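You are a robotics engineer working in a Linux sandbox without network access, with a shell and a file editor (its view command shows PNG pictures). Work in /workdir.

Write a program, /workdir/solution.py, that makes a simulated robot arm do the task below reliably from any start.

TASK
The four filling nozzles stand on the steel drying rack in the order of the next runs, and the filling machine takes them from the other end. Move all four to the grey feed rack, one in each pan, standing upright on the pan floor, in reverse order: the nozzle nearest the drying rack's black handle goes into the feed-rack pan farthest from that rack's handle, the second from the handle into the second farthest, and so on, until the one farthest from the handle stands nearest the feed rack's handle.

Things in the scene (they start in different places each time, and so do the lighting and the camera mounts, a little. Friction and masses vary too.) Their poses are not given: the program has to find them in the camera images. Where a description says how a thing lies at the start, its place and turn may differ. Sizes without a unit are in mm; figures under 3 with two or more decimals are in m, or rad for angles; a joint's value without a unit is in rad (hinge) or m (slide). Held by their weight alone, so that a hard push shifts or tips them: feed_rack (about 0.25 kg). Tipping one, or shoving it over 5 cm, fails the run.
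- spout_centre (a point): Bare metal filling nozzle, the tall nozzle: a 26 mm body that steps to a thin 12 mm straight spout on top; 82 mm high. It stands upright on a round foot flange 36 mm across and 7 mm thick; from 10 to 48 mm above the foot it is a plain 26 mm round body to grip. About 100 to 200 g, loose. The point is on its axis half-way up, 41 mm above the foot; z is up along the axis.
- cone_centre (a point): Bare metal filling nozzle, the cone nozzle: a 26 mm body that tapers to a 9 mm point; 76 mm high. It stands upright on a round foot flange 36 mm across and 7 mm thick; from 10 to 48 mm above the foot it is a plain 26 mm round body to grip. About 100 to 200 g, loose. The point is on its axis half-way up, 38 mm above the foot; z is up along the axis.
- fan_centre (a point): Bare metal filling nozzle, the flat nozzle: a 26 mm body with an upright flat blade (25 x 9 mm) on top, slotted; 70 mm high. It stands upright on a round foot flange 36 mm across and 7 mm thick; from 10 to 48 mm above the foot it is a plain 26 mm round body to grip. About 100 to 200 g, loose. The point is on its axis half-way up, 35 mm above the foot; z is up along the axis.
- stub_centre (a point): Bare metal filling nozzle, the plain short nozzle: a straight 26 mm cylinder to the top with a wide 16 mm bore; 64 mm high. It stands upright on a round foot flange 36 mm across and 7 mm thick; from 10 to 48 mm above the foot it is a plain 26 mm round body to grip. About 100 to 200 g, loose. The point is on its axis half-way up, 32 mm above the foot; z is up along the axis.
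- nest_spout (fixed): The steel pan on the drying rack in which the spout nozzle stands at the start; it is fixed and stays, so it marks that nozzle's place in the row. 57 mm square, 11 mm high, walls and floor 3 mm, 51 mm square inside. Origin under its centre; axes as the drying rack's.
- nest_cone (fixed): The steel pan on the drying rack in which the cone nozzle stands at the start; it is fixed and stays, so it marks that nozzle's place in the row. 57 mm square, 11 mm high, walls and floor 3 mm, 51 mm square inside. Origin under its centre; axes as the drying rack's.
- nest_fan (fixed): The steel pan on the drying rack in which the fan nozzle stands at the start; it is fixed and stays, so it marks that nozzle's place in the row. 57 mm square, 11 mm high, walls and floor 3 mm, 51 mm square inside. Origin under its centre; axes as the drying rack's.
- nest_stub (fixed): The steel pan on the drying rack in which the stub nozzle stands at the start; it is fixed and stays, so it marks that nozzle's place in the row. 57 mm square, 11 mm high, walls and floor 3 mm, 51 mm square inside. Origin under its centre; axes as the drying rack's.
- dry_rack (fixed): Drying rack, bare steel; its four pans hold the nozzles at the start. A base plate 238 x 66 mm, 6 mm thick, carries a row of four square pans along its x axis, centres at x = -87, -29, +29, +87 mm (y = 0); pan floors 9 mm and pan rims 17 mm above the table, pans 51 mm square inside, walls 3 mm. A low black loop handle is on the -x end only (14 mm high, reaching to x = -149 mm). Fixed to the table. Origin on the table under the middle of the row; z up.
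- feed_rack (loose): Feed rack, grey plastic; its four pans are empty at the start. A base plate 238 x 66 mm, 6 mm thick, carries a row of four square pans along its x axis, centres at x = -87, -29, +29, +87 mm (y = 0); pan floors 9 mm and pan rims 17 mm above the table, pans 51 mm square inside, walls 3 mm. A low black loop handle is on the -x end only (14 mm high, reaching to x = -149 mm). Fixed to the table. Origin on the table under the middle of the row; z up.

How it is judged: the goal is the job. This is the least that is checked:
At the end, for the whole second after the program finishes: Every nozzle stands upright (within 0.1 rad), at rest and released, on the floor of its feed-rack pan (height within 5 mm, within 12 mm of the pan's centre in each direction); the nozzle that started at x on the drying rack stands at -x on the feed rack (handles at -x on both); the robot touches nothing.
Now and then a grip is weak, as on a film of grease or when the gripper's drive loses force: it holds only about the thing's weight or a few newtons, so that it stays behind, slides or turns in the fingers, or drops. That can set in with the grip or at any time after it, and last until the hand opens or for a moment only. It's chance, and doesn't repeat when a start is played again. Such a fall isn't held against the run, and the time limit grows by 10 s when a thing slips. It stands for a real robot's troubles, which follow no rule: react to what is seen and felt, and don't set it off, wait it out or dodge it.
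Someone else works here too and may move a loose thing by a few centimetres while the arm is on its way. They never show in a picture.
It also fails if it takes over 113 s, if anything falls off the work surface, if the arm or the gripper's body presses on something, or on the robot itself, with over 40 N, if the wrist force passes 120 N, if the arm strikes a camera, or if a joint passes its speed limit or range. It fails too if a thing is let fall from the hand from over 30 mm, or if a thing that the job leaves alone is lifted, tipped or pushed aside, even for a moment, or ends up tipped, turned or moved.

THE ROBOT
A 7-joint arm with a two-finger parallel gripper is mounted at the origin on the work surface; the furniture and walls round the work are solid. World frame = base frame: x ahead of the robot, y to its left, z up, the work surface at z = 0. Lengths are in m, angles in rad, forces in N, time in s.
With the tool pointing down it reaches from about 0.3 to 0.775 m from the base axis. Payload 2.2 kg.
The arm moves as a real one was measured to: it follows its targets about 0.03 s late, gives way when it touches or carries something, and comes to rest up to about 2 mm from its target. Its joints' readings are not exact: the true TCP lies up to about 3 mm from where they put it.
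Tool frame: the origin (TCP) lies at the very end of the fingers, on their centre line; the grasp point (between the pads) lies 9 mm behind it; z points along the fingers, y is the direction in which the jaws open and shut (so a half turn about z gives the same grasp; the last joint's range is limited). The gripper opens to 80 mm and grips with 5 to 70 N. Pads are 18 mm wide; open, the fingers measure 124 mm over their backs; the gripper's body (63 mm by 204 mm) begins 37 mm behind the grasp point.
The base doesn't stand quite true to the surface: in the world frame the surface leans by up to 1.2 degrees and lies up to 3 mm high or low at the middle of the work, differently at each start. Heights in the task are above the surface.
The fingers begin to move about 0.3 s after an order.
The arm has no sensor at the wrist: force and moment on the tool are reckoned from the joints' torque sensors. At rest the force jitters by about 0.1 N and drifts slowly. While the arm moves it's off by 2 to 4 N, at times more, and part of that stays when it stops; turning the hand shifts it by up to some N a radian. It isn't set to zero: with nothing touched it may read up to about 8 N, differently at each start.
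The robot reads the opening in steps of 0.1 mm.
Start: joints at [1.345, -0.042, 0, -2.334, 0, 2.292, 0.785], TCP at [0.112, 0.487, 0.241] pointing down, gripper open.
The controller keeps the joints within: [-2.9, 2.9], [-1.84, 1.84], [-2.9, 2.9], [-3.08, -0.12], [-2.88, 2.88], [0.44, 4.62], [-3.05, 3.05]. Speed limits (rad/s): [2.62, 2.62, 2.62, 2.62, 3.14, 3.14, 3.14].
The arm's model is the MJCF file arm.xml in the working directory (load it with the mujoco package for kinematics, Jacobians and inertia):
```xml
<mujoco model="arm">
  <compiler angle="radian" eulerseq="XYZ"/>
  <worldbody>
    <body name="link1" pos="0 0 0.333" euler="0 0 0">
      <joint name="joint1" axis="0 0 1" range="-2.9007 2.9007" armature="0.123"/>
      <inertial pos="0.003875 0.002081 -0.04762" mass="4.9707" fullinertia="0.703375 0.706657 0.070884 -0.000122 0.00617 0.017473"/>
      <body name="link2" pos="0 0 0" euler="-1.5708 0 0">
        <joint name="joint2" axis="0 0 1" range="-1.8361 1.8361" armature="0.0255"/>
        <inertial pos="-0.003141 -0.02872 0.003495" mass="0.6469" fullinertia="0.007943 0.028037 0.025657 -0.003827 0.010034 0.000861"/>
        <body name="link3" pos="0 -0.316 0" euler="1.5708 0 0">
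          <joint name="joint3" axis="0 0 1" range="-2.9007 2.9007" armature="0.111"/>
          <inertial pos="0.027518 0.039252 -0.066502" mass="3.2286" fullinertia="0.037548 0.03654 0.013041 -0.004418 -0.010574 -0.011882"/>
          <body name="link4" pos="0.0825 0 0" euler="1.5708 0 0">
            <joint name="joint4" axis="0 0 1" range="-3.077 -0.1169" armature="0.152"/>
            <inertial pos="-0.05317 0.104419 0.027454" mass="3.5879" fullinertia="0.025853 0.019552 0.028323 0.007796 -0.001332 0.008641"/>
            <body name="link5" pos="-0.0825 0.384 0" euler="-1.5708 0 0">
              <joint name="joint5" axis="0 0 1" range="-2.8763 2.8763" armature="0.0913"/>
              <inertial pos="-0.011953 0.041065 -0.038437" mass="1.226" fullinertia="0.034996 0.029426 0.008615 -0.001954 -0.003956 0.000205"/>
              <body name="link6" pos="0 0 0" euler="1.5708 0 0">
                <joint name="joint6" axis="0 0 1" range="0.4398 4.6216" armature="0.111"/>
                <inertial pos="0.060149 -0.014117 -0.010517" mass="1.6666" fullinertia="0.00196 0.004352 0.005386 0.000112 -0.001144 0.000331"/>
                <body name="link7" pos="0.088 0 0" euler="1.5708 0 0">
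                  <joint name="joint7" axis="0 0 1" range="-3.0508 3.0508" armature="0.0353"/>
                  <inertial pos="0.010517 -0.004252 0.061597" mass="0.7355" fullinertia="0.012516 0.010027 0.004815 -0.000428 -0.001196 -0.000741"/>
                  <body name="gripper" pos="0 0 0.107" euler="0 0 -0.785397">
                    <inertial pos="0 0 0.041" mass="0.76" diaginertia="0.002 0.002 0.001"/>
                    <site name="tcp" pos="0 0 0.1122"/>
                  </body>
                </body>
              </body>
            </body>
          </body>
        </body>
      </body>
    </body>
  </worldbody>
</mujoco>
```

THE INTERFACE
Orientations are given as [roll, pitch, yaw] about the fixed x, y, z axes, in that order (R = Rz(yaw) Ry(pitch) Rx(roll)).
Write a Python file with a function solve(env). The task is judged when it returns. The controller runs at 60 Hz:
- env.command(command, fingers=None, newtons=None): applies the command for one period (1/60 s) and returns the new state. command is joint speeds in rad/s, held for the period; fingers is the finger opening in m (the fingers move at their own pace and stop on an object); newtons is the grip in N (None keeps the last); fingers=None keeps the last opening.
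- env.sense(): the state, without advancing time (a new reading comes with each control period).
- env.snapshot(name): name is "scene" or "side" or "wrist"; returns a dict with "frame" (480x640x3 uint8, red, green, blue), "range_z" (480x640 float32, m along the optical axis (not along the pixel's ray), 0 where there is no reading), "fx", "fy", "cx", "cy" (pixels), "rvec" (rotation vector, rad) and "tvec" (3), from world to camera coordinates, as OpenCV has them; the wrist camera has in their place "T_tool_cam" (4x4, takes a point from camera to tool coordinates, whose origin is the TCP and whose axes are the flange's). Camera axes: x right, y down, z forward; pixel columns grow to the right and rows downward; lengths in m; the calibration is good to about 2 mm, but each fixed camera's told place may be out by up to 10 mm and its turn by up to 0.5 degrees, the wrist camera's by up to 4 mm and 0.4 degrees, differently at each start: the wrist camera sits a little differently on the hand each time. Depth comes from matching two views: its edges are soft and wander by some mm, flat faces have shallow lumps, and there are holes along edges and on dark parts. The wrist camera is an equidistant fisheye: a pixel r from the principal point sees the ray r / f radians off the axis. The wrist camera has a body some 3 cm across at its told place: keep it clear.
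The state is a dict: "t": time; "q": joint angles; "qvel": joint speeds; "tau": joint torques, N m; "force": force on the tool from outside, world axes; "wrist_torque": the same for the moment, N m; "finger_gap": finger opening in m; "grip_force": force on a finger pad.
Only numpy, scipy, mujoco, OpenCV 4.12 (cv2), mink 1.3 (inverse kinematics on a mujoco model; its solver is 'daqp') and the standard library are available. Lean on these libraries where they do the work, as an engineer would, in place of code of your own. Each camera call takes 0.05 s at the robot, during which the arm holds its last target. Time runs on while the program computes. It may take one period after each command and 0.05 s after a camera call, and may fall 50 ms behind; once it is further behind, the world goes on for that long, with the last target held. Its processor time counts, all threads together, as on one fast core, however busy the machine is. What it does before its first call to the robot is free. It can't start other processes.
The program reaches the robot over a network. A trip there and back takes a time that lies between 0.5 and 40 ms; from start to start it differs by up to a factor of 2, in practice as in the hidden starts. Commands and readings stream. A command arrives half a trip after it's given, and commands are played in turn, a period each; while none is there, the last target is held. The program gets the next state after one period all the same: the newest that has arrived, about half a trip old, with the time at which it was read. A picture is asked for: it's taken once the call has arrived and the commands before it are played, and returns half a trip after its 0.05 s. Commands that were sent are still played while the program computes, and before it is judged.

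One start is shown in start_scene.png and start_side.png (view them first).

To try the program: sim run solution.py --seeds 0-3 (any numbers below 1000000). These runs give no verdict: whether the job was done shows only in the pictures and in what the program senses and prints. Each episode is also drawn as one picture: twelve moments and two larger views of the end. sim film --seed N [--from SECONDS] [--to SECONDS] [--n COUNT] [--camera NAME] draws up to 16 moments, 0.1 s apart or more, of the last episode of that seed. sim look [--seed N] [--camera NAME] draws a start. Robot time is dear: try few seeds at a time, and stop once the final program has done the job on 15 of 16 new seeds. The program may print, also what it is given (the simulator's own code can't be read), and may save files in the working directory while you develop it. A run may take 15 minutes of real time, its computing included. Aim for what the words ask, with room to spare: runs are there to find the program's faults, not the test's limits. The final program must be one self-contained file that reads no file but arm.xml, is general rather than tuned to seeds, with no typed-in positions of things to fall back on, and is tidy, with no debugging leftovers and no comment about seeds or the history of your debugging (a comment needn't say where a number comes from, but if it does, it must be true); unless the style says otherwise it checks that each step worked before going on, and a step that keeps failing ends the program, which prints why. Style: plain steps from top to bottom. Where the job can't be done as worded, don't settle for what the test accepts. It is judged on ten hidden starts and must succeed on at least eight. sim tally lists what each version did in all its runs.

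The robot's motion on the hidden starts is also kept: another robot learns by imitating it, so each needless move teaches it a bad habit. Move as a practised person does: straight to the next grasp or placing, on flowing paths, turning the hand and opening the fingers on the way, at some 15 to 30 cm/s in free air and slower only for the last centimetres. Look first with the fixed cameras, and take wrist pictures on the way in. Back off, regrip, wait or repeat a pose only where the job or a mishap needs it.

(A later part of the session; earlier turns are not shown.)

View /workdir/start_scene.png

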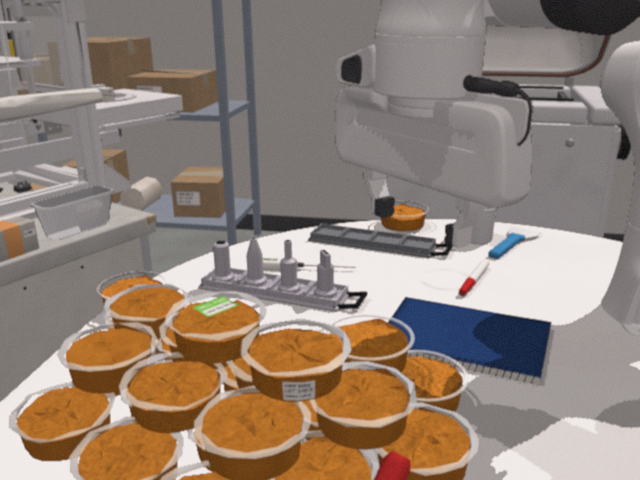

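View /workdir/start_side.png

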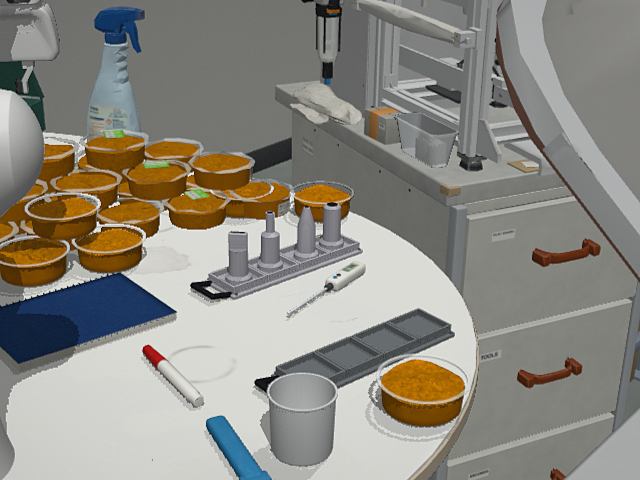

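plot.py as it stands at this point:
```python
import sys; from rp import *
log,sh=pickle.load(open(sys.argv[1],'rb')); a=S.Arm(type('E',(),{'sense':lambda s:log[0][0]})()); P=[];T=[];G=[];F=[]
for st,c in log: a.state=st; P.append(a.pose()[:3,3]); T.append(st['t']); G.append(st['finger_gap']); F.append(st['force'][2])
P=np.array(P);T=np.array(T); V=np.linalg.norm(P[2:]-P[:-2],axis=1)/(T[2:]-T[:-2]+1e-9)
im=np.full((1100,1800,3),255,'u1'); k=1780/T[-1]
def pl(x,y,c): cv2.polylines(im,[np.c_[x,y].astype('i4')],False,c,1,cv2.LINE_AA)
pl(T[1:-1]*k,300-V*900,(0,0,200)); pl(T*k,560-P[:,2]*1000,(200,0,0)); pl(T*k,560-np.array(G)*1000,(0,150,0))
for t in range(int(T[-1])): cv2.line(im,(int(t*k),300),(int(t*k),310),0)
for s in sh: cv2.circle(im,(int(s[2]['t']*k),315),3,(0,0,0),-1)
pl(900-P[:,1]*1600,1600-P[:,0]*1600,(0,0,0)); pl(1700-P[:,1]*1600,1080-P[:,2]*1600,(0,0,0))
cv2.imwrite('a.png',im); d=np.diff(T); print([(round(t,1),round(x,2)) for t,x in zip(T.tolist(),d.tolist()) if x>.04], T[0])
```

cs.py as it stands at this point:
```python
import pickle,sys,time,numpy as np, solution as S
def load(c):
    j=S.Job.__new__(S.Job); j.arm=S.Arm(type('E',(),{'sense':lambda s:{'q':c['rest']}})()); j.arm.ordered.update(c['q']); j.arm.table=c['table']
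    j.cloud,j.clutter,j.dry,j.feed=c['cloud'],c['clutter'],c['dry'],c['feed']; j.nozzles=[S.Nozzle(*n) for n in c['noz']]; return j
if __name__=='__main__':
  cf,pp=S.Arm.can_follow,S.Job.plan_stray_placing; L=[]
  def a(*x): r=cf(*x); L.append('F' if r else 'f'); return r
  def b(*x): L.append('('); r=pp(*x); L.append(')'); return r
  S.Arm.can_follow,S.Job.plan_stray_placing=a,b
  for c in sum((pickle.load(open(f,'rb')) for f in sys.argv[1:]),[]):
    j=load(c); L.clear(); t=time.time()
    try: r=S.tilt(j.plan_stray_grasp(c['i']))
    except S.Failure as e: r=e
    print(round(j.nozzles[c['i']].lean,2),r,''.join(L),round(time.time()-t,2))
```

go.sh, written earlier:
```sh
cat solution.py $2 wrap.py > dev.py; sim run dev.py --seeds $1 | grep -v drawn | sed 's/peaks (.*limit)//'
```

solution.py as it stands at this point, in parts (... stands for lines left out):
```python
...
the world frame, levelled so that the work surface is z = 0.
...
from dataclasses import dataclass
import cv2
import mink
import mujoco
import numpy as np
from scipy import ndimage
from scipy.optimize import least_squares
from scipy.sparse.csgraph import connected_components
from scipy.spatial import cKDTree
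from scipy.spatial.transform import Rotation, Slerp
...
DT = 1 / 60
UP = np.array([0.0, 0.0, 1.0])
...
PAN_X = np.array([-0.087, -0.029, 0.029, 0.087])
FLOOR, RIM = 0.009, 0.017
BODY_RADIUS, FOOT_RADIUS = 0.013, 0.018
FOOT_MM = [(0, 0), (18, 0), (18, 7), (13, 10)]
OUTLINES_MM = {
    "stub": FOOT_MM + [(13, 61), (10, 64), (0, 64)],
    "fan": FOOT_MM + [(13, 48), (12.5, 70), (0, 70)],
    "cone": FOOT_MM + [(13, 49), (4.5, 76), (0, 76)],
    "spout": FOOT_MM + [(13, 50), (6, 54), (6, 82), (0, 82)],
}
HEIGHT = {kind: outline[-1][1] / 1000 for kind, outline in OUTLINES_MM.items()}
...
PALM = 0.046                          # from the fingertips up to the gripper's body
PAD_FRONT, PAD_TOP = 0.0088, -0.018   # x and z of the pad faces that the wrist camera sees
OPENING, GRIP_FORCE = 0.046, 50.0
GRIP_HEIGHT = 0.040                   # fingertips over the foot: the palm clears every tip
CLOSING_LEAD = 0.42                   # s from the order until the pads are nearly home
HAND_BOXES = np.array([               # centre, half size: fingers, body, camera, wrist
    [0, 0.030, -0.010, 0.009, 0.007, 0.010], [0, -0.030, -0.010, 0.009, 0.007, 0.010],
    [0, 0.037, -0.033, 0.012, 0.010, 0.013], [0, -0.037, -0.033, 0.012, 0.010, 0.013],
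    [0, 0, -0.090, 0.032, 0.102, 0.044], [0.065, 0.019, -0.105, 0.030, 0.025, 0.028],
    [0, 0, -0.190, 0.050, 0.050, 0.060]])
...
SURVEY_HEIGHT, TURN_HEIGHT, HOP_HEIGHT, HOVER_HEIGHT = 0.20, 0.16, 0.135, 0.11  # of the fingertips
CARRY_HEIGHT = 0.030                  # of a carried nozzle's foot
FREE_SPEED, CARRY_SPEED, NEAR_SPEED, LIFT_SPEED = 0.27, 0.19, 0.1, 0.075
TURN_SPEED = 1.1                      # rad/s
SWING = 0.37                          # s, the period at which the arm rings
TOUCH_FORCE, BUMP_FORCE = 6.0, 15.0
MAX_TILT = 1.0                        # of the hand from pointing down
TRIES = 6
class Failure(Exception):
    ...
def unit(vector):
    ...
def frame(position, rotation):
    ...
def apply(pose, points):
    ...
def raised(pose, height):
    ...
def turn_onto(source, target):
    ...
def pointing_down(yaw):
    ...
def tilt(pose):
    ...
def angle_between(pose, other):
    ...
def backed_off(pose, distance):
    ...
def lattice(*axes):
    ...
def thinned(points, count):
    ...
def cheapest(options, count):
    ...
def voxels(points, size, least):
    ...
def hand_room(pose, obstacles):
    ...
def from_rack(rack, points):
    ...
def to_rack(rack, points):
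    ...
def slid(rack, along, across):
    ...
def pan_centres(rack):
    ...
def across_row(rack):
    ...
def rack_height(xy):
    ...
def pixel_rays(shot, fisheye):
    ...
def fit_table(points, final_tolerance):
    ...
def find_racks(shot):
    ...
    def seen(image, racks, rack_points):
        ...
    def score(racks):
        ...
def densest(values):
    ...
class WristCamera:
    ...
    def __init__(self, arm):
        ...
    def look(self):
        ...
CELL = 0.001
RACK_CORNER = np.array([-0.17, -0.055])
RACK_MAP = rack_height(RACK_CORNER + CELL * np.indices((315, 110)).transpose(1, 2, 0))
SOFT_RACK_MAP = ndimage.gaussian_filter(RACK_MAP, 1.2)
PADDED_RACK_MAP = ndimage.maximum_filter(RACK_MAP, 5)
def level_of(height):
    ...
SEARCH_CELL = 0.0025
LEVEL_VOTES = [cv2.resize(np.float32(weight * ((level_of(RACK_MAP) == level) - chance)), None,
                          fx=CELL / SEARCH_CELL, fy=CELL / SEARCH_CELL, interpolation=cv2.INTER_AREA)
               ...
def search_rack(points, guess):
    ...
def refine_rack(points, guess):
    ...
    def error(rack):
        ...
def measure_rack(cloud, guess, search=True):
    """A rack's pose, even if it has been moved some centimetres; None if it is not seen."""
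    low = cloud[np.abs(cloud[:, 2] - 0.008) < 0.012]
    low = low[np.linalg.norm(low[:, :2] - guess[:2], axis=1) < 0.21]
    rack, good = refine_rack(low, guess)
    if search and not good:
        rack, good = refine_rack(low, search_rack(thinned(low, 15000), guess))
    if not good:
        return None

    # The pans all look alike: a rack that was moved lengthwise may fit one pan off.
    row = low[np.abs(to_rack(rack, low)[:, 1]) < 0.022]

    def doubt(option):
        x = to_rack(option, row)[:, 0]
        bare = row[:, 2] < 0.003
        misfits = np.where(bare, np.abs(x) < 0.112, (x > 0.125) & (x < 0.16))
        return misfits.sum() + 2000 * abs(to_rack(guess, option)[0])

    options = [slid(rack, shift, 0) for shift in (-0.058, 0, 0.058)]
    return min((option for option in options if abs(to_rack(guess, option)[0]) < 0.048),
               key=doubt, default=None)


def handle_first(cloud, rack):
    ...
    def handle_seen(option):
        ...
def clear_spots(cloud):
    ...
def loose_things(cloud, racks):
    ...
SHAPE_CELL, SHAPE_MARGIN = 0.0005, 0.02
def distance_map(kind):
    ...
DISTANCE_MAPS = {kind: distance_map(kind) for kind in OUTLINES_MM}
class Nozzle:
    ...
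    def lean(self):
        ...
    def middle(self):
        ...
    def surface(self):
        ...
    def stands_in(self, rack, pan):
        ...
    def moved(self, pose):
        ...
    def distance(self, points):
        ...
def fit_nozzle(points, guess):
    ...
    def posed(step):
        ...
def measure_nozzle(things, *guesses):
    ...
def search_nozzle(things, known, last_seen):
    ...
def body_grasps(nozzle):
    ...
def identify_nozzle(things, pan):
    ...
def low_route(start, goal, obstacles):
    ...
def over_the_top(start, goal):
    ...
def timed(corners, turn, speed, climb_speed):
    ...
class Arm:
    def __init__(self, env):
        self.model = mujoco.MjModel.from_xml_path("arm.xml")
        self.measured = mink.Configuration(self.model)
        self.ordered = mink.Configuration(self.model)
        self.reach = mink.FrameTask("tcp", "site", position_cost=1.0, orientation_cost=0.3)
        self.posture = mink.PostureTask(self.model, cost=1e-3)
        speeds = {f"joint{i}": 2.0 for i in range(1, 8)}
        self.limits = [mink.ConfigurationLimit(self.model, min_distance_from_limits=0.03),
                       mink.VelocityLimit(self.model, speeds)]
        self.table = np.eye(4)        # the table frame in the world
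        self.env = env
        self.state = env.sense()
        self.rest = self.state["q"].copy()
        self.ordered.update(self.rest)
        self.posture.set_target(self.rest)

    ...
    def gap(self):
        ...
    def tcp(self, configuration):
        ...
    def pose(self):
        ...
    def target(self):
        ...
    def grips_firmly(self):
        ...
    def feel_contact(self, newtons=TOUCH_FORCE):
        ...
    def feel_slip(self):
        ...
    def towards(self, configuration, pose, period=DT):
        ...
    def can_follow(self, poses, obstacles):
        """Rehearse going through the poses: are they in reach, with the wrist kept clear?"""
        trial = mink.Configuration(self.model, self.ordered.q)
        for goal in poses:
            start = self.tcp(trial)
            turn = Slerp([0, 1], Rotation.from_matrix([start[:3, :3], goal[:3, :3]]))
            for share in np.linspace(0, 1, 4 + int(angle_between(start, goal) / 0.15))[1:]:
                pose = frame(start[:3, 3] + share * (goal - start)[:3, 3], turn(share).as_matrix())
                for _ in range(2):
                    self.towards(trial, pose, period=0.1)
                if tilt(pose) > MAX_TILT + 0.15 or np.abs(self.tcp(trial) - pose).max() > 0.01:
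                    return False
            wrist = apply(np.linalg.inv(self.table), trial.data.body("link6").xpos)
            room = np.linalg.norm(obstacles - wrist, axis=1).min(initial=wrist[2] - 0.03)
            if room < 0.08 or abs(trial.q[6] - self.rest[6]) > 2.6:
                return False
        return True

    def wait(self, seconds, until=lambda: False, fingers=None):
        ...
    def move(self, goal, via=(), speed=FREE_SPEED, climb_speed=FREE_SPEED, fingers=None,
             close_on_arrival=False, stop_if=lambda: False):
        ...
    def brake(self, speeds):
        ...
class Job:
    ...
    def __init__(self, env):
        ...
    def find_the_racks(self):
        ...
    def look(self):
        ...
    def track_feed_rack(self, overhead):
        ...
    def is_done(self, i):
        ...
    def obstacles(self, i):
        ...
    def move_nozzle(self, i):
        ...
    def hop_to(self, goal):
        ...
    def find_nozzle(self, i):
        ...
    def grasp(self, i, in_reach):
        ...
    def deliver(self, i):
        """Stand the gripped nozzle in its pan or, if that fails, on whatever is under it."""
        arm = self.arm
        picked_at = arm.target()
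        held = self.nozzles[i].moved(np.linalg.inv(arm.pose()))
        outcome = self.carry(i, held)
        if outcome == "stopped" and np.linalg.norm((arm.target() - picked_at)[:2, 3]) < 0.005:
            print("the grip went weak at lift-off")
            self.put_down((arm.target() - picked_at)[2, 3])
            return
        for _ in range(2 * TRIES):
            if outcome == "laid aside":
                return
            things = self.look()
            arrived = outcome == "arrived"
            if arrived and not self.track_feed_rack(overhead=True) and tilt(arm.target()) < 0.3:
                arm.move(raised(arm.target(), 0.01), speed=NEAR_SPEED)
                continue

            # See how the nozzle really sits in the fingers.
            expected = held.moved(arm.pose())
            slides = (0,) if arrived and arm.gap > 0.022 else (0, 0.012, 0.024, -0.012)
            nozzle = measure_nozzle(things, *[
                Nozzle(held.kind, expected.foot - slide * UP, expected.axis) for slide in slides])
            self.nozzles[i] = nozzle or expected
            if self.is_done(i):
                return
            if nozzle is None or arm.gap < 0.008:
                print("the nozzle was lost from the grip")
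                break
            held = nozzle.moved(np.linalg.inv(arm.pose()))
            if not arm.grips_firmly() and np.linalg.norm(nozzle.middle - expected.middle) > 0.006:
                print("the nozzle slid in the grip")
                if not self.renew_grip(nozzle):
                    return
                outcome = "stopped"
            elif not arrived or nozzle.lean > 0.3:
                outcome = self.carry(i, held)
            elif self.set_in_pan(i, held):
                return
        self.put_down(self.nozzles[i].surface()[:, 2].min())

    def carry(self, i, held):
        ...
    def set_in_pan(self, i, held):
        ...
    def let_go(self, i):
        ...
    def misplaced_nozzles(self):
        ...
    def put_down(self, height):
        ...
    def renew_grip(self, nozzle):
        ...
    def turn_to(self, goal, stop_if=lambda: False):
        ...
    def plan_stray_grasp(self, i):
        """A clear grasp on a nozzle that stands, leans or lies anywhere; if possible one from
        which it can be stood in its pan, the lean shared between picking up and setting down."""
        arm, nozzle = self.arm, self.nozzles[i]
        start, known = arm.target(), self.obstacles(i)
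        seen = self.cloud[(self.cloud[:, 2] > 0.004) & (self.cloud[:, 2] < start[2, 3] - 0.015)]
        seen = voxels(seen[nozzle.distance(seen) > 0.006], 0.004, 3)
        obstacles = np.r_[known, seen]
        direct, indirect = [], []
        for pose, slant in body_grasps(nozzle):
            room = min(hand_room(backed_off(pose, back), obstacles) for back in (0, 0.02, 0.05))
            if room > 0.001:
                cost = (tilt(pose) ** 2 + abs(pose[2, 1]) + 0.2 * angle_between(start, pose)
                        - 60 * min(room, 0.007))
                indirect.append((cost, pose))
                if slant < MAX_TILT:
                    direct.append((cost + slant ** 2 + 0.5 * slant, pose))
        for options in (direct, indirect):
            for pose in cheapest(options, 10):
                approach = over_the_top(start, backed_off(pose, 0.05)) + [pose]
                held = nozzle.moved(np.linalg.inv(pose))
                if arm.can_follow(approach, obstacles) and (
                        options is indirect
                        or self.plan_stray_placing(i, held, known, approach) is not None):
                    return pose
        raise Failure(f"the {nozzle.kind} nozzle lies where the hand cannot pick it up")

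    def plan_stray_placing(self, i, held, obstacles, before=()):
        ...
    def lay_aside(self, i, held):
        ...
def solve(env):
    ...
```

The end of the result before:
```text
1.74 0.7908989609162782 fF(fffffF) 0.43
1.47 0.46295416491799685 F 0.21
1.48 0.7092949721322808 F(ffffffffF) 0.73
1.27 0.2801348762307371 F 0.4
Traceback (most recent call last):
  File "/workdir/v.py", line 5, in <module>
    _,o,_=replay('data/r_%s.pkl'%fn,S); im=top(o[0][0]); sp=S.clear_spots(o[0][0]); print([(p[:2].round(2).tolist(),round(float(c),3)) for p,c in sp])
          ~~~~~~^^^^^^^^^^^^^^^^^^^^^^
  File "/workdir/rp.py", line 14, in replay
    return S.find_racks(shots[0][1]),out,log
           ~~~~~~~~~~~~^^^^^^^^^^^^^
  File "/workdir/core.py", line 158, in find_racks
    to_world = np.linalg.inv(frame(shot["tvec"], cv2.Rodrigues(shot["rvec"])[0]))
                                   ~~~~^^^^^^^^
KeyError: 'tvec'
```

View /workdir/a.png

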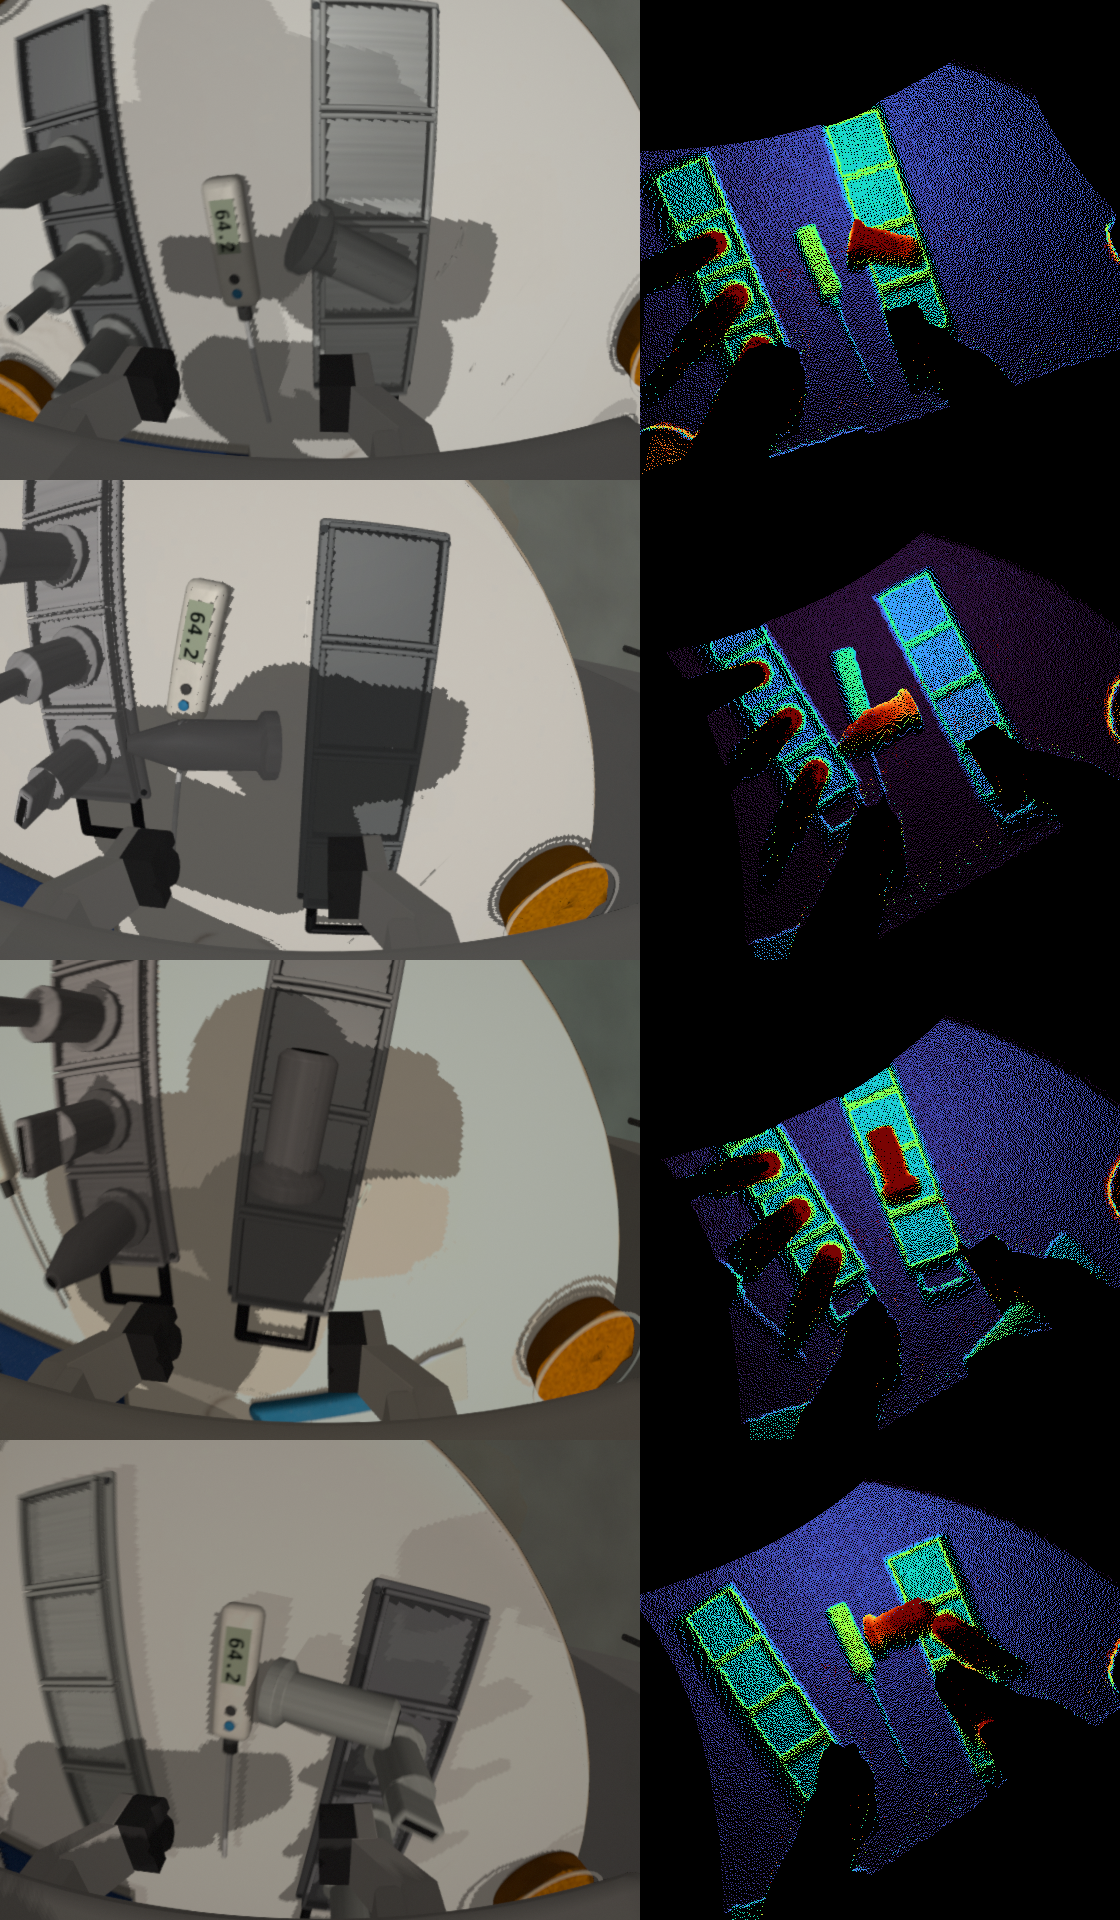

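```bash
cd /workdir; cat > inject.py <<'E'

CARRY_HEIGHT=0.028
_carry=Job.carry
def _c(self,i,held):
    env=self.arm.env
    if not hasattr(self,'rng'):
        self.rng=np.random.default_rng(int(self.dry[0]*2e3)); self.victim=self.rng.integers(4)
    if i!=self.victim: return _carry(self,i,held)
    self.victim=-1; n0=int(self.rng.uniform(.3,1.1)*60); cmd=env.command; k=[0]; print('INJECT',i,n0/60)
    def c(v,f=None,n=None):
        k[0]+=1
        if f is not None and f>0.01: del env.command; return cmd(v,f,n)
        if k[0]>=n0:
            f=0.029 if k[0]<n0+5 else 0.0
            n=5.0
            if HARD and k[0]<n0+40: f=0.06
        return cmd(v,f,n)
    env.command=c
    return _carry(self,i,held)
Job.carry=_c
E
(echo HARD=False; cat inject.py) > injA.py; (echo HARD=True; cat inject.py) > injB.py
sh go.sh 40,41,43,44 injA.py; sh go.sh 46-49 injB.py
```

```text
seed 40: ran (28.46 s, 0.68 s of it while the program computed)
  : {'wrist_N': 8.92, 'joint_speed': 0.34}
  printed:
    7.5 let_go(3,) -> True fan feedxy [ 0.  -0.5] z 8.6 lean 0.02 gap 39.5
    INJECT 2 0.4166666666666667
    10.5 carry(2,) -> stopped spout feedxy [  35.5 -171.7] z 9.0 lean 0.00 gap 25.6
    10.8 carry(2,) -> stopped spout feedxy [  34.8 -162.2] z 22.8 lean 0.01 gap 26.3
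    the nozzle slid in the grip
    14.9 let_go(2,) -> True spout feedxy [ 0.6 -0.2] z 8.6 lean 0.00 gap 39.7
    20.1 let_go(1,) -> True cone feedxy [-0.4 -0.5] z 8.8 lean 0.01 gap 38.7
    25.9 let_go(0,) -> True stub feedxy [ 0.2 -0.4] z 8.6 lean 0.00 gap 40.0
    27.1 misplaced_nozzles() -> [] 
    done: all four nozzles stand in the feed rack, in reverse order
    data/r_20863880460.pkl
seed 41: ran (31.3 s, 0.81 s of it while the program computed)
  : {'wrist_N': 11.54, 'joint_speed': 0.34}; upsets: ['feed_rack was moved 15 mm at 1.7 s']
  printed:
    INJECT 3 0.6166666666666667
    5.7 carry(3,) -> stopped cone feedxy [246.8 180. ] z 9.0 lean 0.00 gap 25.6
    5.9 carry(3,) -> stopped cone feedxy [236.6 136.4] z 26.1 lean 0.01 gap 27.2
    the nozzle slid in the grip
    10.4 let_go(3,) -> True cone feedxy [1.2 0.5] z 8.3 lean 0.01 gap 40.1
    16.2 let_go(2,) -> True stub feedxy [-0.2 -0.1] z 8.6 lean 0.00 gap 39.1
    21.4 let_go(1,) -> True spout feedxy [-0.2 -0.1] z 8.4 lean 0.00 gap 40.3
    24.1 carry(0,) -> stopped fan feedxy [-102.2  165.3] z 9.0 lean 0.00 gap 24.5
    the grip went weak at lift-off
    25.1 let_go(0,) -> True fan feedxy [-101.8  165.5] z 8.7 lean 0.02 gap 39.7
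    the fan nozzle is not in its pan yet; trying again
    28.6 let_go(0,) -> True fan feedxy [-0.2  0.2] z 8.8 lean 0.02 gap 39.7
    29.8 misplaced_nozzles() -> [] 
    done: all four nozzles stand in the feed rack, in reverse order
    data/r_20841139598.pkl
seed 43: ran (27.64 s, 0.76 s of it while the program computed)
  : {'wrist_N': 11.77, 'joint_speed': 0.35}
  printed:
    7.8 let_go(3,) -> True stub feedxy [0.6 0.5] z 8.7 lean 0.00 gap 39.1
    12.9 let_go(2,) -> True spout feedxy [ 0.2 -0.3] z 8.6 lean 0.01 gap 40.4
    17.6 let_go(1,) -> True fan feedxy [-0.1 -0.7] z 8.8 lean 0.02 gap 39.8
    INJECT 0 0.7333333333333333
    20.9 carry(0,) -> stopped cone feedxy [-163.5   97.5] z 9.0 lean 0.00 gap 25.7
    21.1 carry(0,) -> stopped cone feedxy [-93.7  82.1] z 27.0 lean 0.01 gap 26.9
    the nozzle slid in the grip
    24.6 let_go(0,) -> True cone feedxy [ 0.2 -0.2] z 8.6 lean 0.01 gap 39.5
    25.8 misplaced_nozzles() -> [] 
    done: all four nozzles stand in the feed rack, in reverse order
    data/r_20856550029.pkl
seed 44: ran (29.42 s, 0.8 s of it while the program computed)
  : {'wrist_N': 11.08, 'joint_speed': 0.33}
  printed:
    8.2 let_go(3,) -> True cone feedxy [ 0.5 -0.4] z 8.6 lean 0.01 gap 38.7
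    INJECT 2 0.5666666666666667
    11.6 carry(2,) -> stopped spout feedxy [ 94.1 193.7] z 9.0 lean 0.00 gap 25.6
    11.9 carry(2,) -> stopped spout feedxy [ 88.5 163.5] z 26.7 lean 0.01 gap 26.3
    12.2 carry(2,) -> stopped spout feedxy [ 88.3 168.3] z 22.4 lean 0.01 gap 25.6
    the nozzle slid in the grip
    16.2 let_go(2,) -> True spout feedxy [ 0.5 -0.1] z 8.7 lean 0.00 gap 37.8
    21.4 let_go(1,) -> True fan feedxy [ 0.1 -0.1] z 9.0 lean 0.00 gap 38.7
    26.8 let_go(0,) -> True stub feedxy [-0.2 -0.1] z 8.8 lean 0.00 gap 37.5
    28.0 misplaced_nozzles() -> [] 
    done: all four nozzles stand in the feed rack, in reverse order
    data/r_20858042769.pkl
4 run
seed 46: ran (30.48 s, 0.62 s of it while the program computed)
  : {'wrist_N': 10.51, 'joint_speed': 0.3}
  printed:
    8.2 let_go(3,) -> True cone feedxy [ 0.4 -0.4] z 8.5 lean 0.01 gap 38.7
    INJECT 2 0.55
    11.7 carry(2,) -> stopped stub feedxy [117.1 204.7] z 9.0 lean 0.00 gap 25.7
    11.9 carry(2,) -> stopped stub feedxy [107.7 176.2] z 26.6 lean 0.01 gap 26.3
    the nozzle slid in the grip
    16.5 let_go(2,) -> True stub feedxy [0.8 0.1] z 8.9 lean 0.01 gap 39.1
    22.1 let_go(1,) -> True spout feedxy [-0.   0.1] z 8.9 lean 0.00 gap 39.5
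    27.8 let_go(0,) -> True fan feedxy [ 0.2 -0.2] z 8.9 lean 0.01 gap 38.2
    28.9 misplaced_nozzles() -> [] 
    done: all four nozzles stand in the feed rack, in reverse order
    data/r_20956827058.pkl
seed 47: ran (28.25 s, 0.57 s of it while the program computed)
  : {'wrist_N': 14.84, 'joint_speed': 0.34}
  printed:
    7.7 let_go(3,) -> True spout feedxy [0.4 0.1] z 8.7 lean 0.00 gap 38.7
    12.9 let_go(2,) -> True cone feedxy [-0.1 -0.1] z 8.8 lean 0.00 gap 38.7
    INJECT 1 0.55
    15.8 carry(1,) -> stopped stub feedxy [-27.  119.4] z 9.0 lean 0.00 gap 25.7
    16.1 carry(1,) -> stopped stub feedxy [-21.6  87.2] z 28.8 lean 0.01 gap 27.9
    the nozzle slid in the grip
    17.8 carry(1,) -> stopped stub feedxy [-23.9  93.3] z 16.8 lean 0.13 gap 25.4
    20.2 let_go(1,) -> True stub feedxy [ 0.3 -0.1] z 8.9 lean 0.01 gap 40.0
    25.6 let_go(0,) -> True fan feedxy [-0.  -0.2] z 8.8 lean 0.01 gap 38.2
    26.8 misplaced_nozzles() -> [] 
    done: all four nozzles stand in the feed rack, in reverse order
    data/r_20992251592.pkl
seed 48: ran (29.97 s, 0.68 s of it while the program computed)
  : {'wrist_N': 11.85, 'joint_speed': 0.32}; upsets: ['feed_rack was moved 16 mm at 1.9 s']
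  printed:
    8.1 let_go(3,) -> True spout feedxy [ 0.4 -0.1] z 8.8 lean 0.01 gap 40.4
    INJECT 2 0.65
    11.5 carry(2,) -> stopped cone feedxy [ 81.5 182.8] z 9.0 lean 0.00 gap 25.6
    11.8 carry(2,) -> stopped cone feedxy [ 69.3 131.7] z 25.9 lean 0.01 gap 26.8
    the nozzle slid in the grip
    16.6 let_go(2,) -> True cone feedxy [1.1 0.5] z 8.7 lean 0.00 gap 40.4
    21.7 let_go(1,) -> True stub feedxy [ 0.1 -0.4] z 8.9 lean 0.00 gap 39.1
    27.3 let_go(0,) -> True fan feedxy [-0.2 -0.4] z 9.0 lean 0.02 gap 40.0
    28.5 misplaced_nozzles() -> [] 
    done: all four nozzles stand in the feed rack, in reverse order
    data/r_20958351300.pkl
seed 49: ran (51.35 s, 1.12 s of it while the program computed)
  : {'wrist_N': 12.11, 'joint_speed': 0.79}; upsets: ['feed_rack was moved 26 mm at 5.9 s']
  printed:
    9.1 let_go(3,) -> True stub feedxy [ 0.  -0.5] z 8.6 lean 0.01 gap 37.5
    INJECT 2 0.55
    12.7 carry(2,) -> stopped spout feedxy [166.8 233.4] z 9.0 lean 0.00 gap 25.6
    12.9 carry(2,) -> stopped spout feedxy [155.4 207.2] z 26.4 lean 0.01 gap 26.8
    14.2 carry(2,) -> stopped spout feedxy [155.8 211.6] z 21.1 lean 0.01 gap 22.6
    the nozzle was lost from the grip
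    16.1 let_go(2,) -> False spout feedxy [60.5 75.4] z 27.5 lean 0.01 gap 38.7
    the spout nozzle is not in its pan yet; trying again
    16.9 plan_stray_grasp(2,) -> tilt 0.07 spout feedxy [150.6 176.9] z 17.3 lean 1.68 gap 46.0
    25.3 carry(2,) -> laid aside spout feedxy [ 12.2 168.9] z 16.3 lean 1.57 gap 24.7
    27.0 let_go(2,) -> True spout feedxy [ 11.4 169. ] z 17.3 lean 1.68 gap 46.0
    the spout nozzle is not in its pan yet; trying again
    27.9 plan_stray_grasp(2,) -> tilt 0.73 spout feedxy [ 11.4 169. ] z 17.4 lean 1.68 gap 46.0
    37.6 let_go(2,) -> True spout feedxy [ 0.4 -0.3] z 8.5 lean 0.00 gap 46.0
    43.0 let_go(1,) -> True fan feedxy [-0.2 -0.3] z 8.6 lean 0.01 gap 38.2
    48.8 let_go(0,) -> True cone feedxy [-0.2  0.1] z 8.4 lean 0.01 gap 39.5
    49.9 misplaced_nozzles() -> [] 
    done: all four nozzles stand in the feed rack, in reverse order
    data/r_21020348487.pkl
4 run
```

```bash
cd /workdir; sim film --seed 49 --from 17 --to 39 --n 16 --camera side; python - <<'E'
import pickle,numpy as np
log,_=pickle.load(open('data/r_21020348487.pkl','rb'))
for st,c in log[::12]:
    if abs(c[0]).max()>1.2: print(round(st['t'],1),c[0].round(1),st['q'].round(2))
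E
python plot.py data/r_20858042769.pkl 2>&1 | tail -1; ls -t pics | head -1; cp pics/$(ls -t pics | head -1) b.png
```

View /workdir/b.png

View /workdir/a.png

```text
picture: /workdir/pics/part_0_49.png
29.2 [ 0.8 -0.3 -1.  -0.6  1.   1.2 -1.7] [ 0.91 -0.21 -0.48 -2.83  0.02  2.84  0.56]
29.4 [ 1.7 -0.8 -2.  -0.4  0.8  1.1 -1.9] [ 1.15 -0.3  -0.76 -2.95  0.2   3.07  0.21]
29.6 [ 0.8 -0.9 -1.2 -0.   0.8  0.4 -2. ] [ 1.44 -0.48 -1.17 -3.03  0.22  3.27 -0.09]
29.8 [ 0.1 -0.7  0.2  0.   1.9  0.2 -2. ] [ 1.52 -0.66 -1.36 -3.05  0.28  3.34 -0.4 ]
30.2 [ 1.  -0.1 -1.7  0.  -1.9  0.6  0.9] [ 1.62 -0.76 -1.45 -3.05  0.51  3.42 -0.67]
30.4 [ 1.3 -0.2 -2.   0.3 -1.8  0.6  0.9] [ 1.86 -0.8  -1.83 -3.03  0.19  3.57 -0.55]
32.2 [-1.3  0.8  1.4 -0.3 -0.3 -0.8  0.9] [ 2.12 -0.74 -2.   -2.94 -0.04  3.63 -0.28]
33.0 [-0.8  0.7  1.2  0.5  0.3 -1.4  0.3] [ 1.56 -0.48 -1.41 -2.94 -0.18  3.19  0.09]
33.2 [-0.9  0.9  1.2  0.7  0.6 -1.3 -0.1] [ 1.41 -0.34 -1.18 -2.83 -0.1   2.91  0.12]
33.4 [-1.3  0.7  1.4  0.8 -0.1 -1.2  0.2] [ 1.2  -0.16 -0.9  -2.69 -0.01  2.66  0.12]
38.4 [ 0.3 -0.3  0.1 -0.6  0.4  1.2  0.6] [ 0.87  0.37 -0.32 -2.05  0.06  2.09  0.67]
[(2.3, 0.2), (3.7, 0.17), (7.1, 0.08), (8.2, 0.08), (9.9, 0.14), (11.6, 0.18), (11.9, 0.13), (12.2, 0.15), (13.1, 0.14), (14.8, 0.16), (16.1, 0.08), (17.6, 0.08), (20.3, 0.08), (21.3, 0.08), (22.9, 0.08), (25.8, 0.08), (26.8, 0.08)] 0.2333
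part_0_49.png
```

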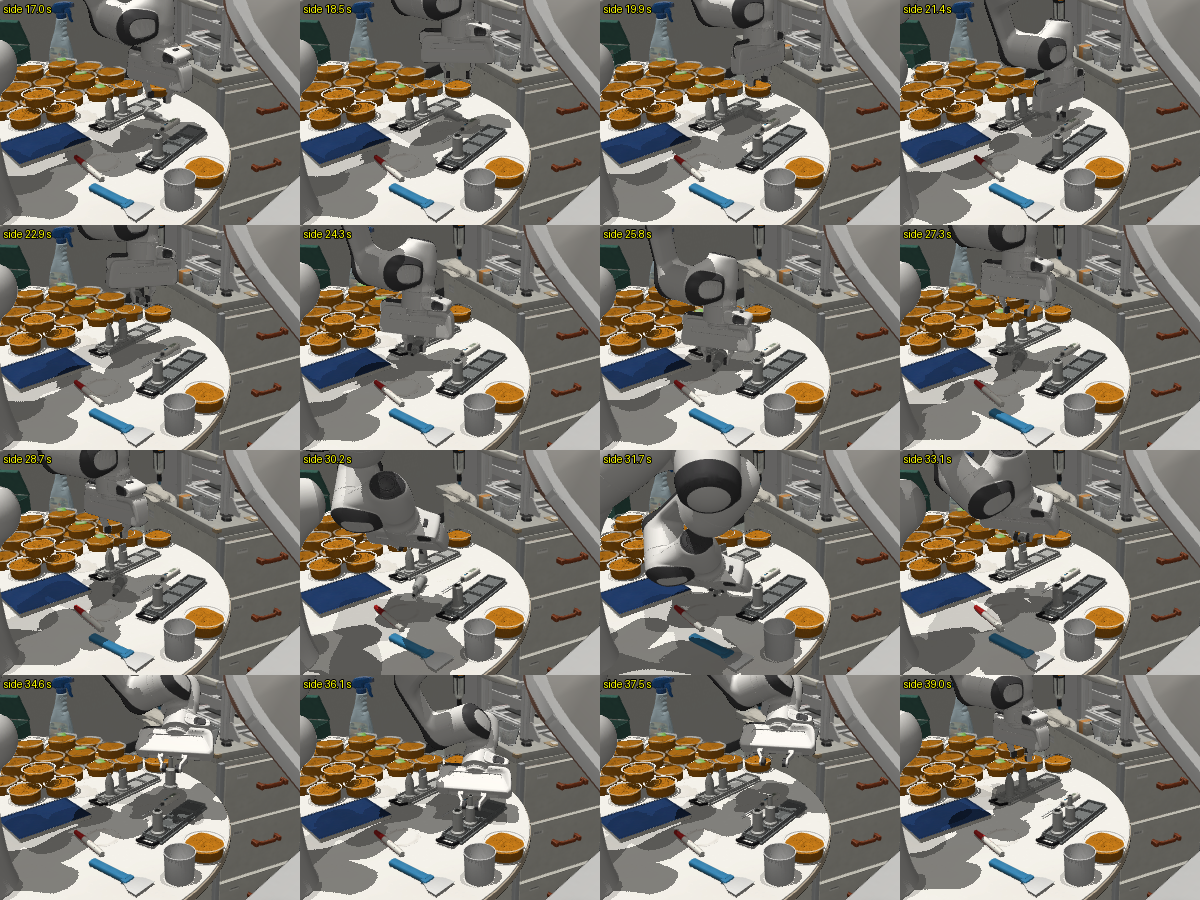

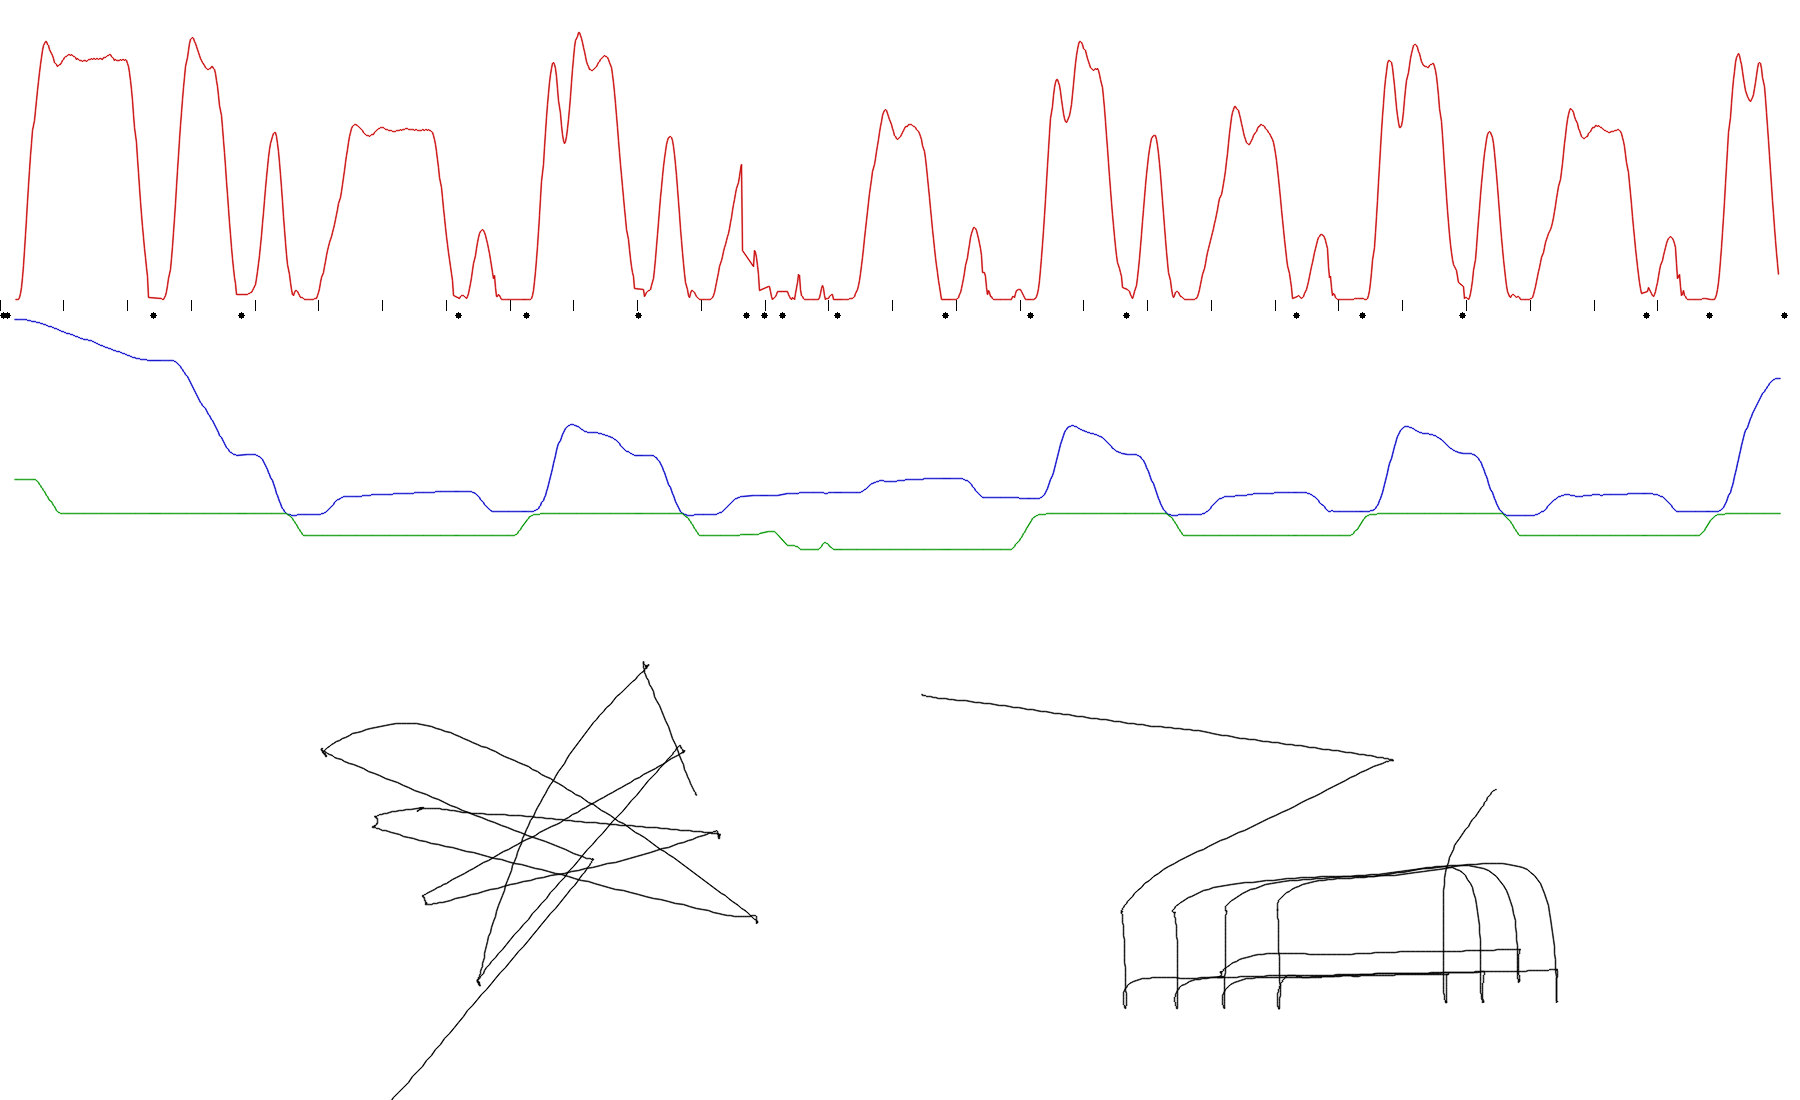

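```bash
cd /workdir; python - <<'E'
s=open('solution.py').read()
def rep(a,b):
    global s
    assert s.count(a)==1,(a,s.count(a)); s=s.replace(a,b)
def between(a,b,new):
    global s
    i=s.index(a); j=s.index(b,i); s=s[:i]+new+s[j:]
between("    row = low[np.abs(to_rack(rack","    options = [slid",'''    row = low[np.abs(to_rack(rack, low)[:, 1]) < 0.033]
    bare, solid = row[:, 2] < 0.003, row[:, 2] > 0.006

    def doubt(option):
        x, y = to_rack(option, row).T
        within = (np.abs(x) < 0.112) & (np.abs(y) < 0.028)
        past_the_end = (x > 0.125) & (x < 0.16)
        by_the_handle = (x > -0.14) & (x < -0.125) & (np.abs(np.abs(y) - 0.0205) > 0.006)
        misfits = (bare & within) | (solid & (past_the_end | by_the_handle))
        return misfits.sum() + 1500 * abs(to_rack(guess, option)[0])

''')
rep('''            if room < 0.08 or abs(trial.q[6] - self.rest[6]) > 2.6:
''','''            contorted = trial.q[3] < -2.8 or abs(trial.q[2]) > 1.0 or abs(trial.q[6] - self.rest[6]) > 2.6
            if room < 0.08 or contorted:
''')
rep('f"joint{i}": 2.0','f"joint{i}": 1.8')
rep('''            if not arm.grips_firmly() and np.linalg.norm(nozzle.middle - expected.middle) > 0.006:
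''','''            shifted = np.linalg.norm(nozzle.middle - expected.middle) > 0.006
            if arm.state["grip_force"] < 2 or (shifted and not arm.grips_firmly()):
''')
rep('''            for pose in cheapest(options, 10):''','''            for pose in cheapest(options, 16):''')
open('solution.py','w').write(s)
E
OMP_NUM_THREADS=1 python cs.py cases1.pkl
cat > injC.py <<'E'

def _solve_shift(env):
    job=Job(env); job.find_the_racks(); true=job.feed.copy(); arm=job.arm
    job.find_nozzle(3); job.grasp(3,False); held=job.nozzles[3].moved(np.linalg.inv(arm.pose()))
    for a,b in((0,0),(.033,0),(.04,.012),(.026,-.02),(-.033,.0),(-.038,-.012),(-.024,.02)):
        job.feed=slid(true,a,b)+[0,0,.05]; job.carry(3,held); job.look(); ok=job.track_feed_rack(True)
        if a==0: true=job.feed.copy()
        print('shift',a,b,ok,(to_rack(true,job.feed)*1e3).round(1))
    job.feed=true; job.deliver(3); job.let_go(3)
solve=_solve_shift
E
sh go.sh 50-52 injC.py
```

```text
1.74 0.7908989609162782 fF(fffffF) 0.34
1.47 0.46295416491799685 F 0.19
1.48 0.20027757008041566 F(ffffffffffff)F(ffffffffffff)F(ffffffffffff)ffffF 0.91
1.27 0.2801348762307371 F 0.25
seed 50: ran (25.4 s, 2.67 s of it while the program computed)
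  : {'wrist_N': 2.05, 'joint_speed': 0.31}
  printed:
    shift 0 0 True [0. 0.]
    shift 0.033 0 True [-0.1 -0. ]
    shift 0.04 0.012 True [0.  0.5]
    shift 0.026 -0.02 True [0.3 0.7]
    shift -0.033 0.0 True [-0.1 -0.6]
    shift -0.038 -0.012 True [-0.4 -0.7]
    shift -0.024 0.02 True [-0.3 -1. ]
    23.9 let_go(3,) -> False stub feedxy [225.5 153.7] z 9.0 lean 0.00 gap 38.2
    data/r_21170238236.pkl
seed 51: ran (21.56 s, 2.1 s of it while the program computed)
  : {'wrist_N': 82.14, 'joint_speed': 0.3}
  printed:
    shift 0 0 True [0. 0.]
    shift 0.033 0 True [0.1 0.8]
    shift 0.04 0.012 True [0.2 0.6]
    shift 0.026 -0.02 True [0.2 0.9]
    shift -0.033 0.0 True [ 0.3 -0.6]
    shift -0.038 -0.012 True [-0.2 -0.1]
    shift -0.024 0.02 True [ 0.  -0.4]
    the nozzle was lost from the grip
    20.1 let_go(3,) -> False fan feedxy [2.  2.4] z 88.9 lean 0.00 gap 38.7
    data/r_21152332036.pkl
seed 52: ran (24.08 s, 2.77 s of it while the program computed)
  : {'wrist_N': 2.24, 'joint_speed': 0.31}
  printed:
    6.4 carry(3,) -> stopped cone feedxy [ 182.8 -128.4] z 9.0 lean 0.00 gap 25.0
    shift 0 0 True [0. 0.]
    shift 0.033 0 True [-0.1  1.2]
    shift 0.04 0.012 True [0.1 0.9]
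    shift 0.026 -0.02 True [-0.2  1.2]
    shift -0.033 0.0 True [-0.2  0.1]
    shift -0.038 -0.012 True [-0.3  0. ]
    shift -0.024 0.02 True [-0.3 -0.1]
    22.7 let_go(3,) -> False cone feedxy [ 189.1 -120.8] z 9.0 lean 0.00 gap 38.7
    data/r_21173188448.pkl
3 run
```

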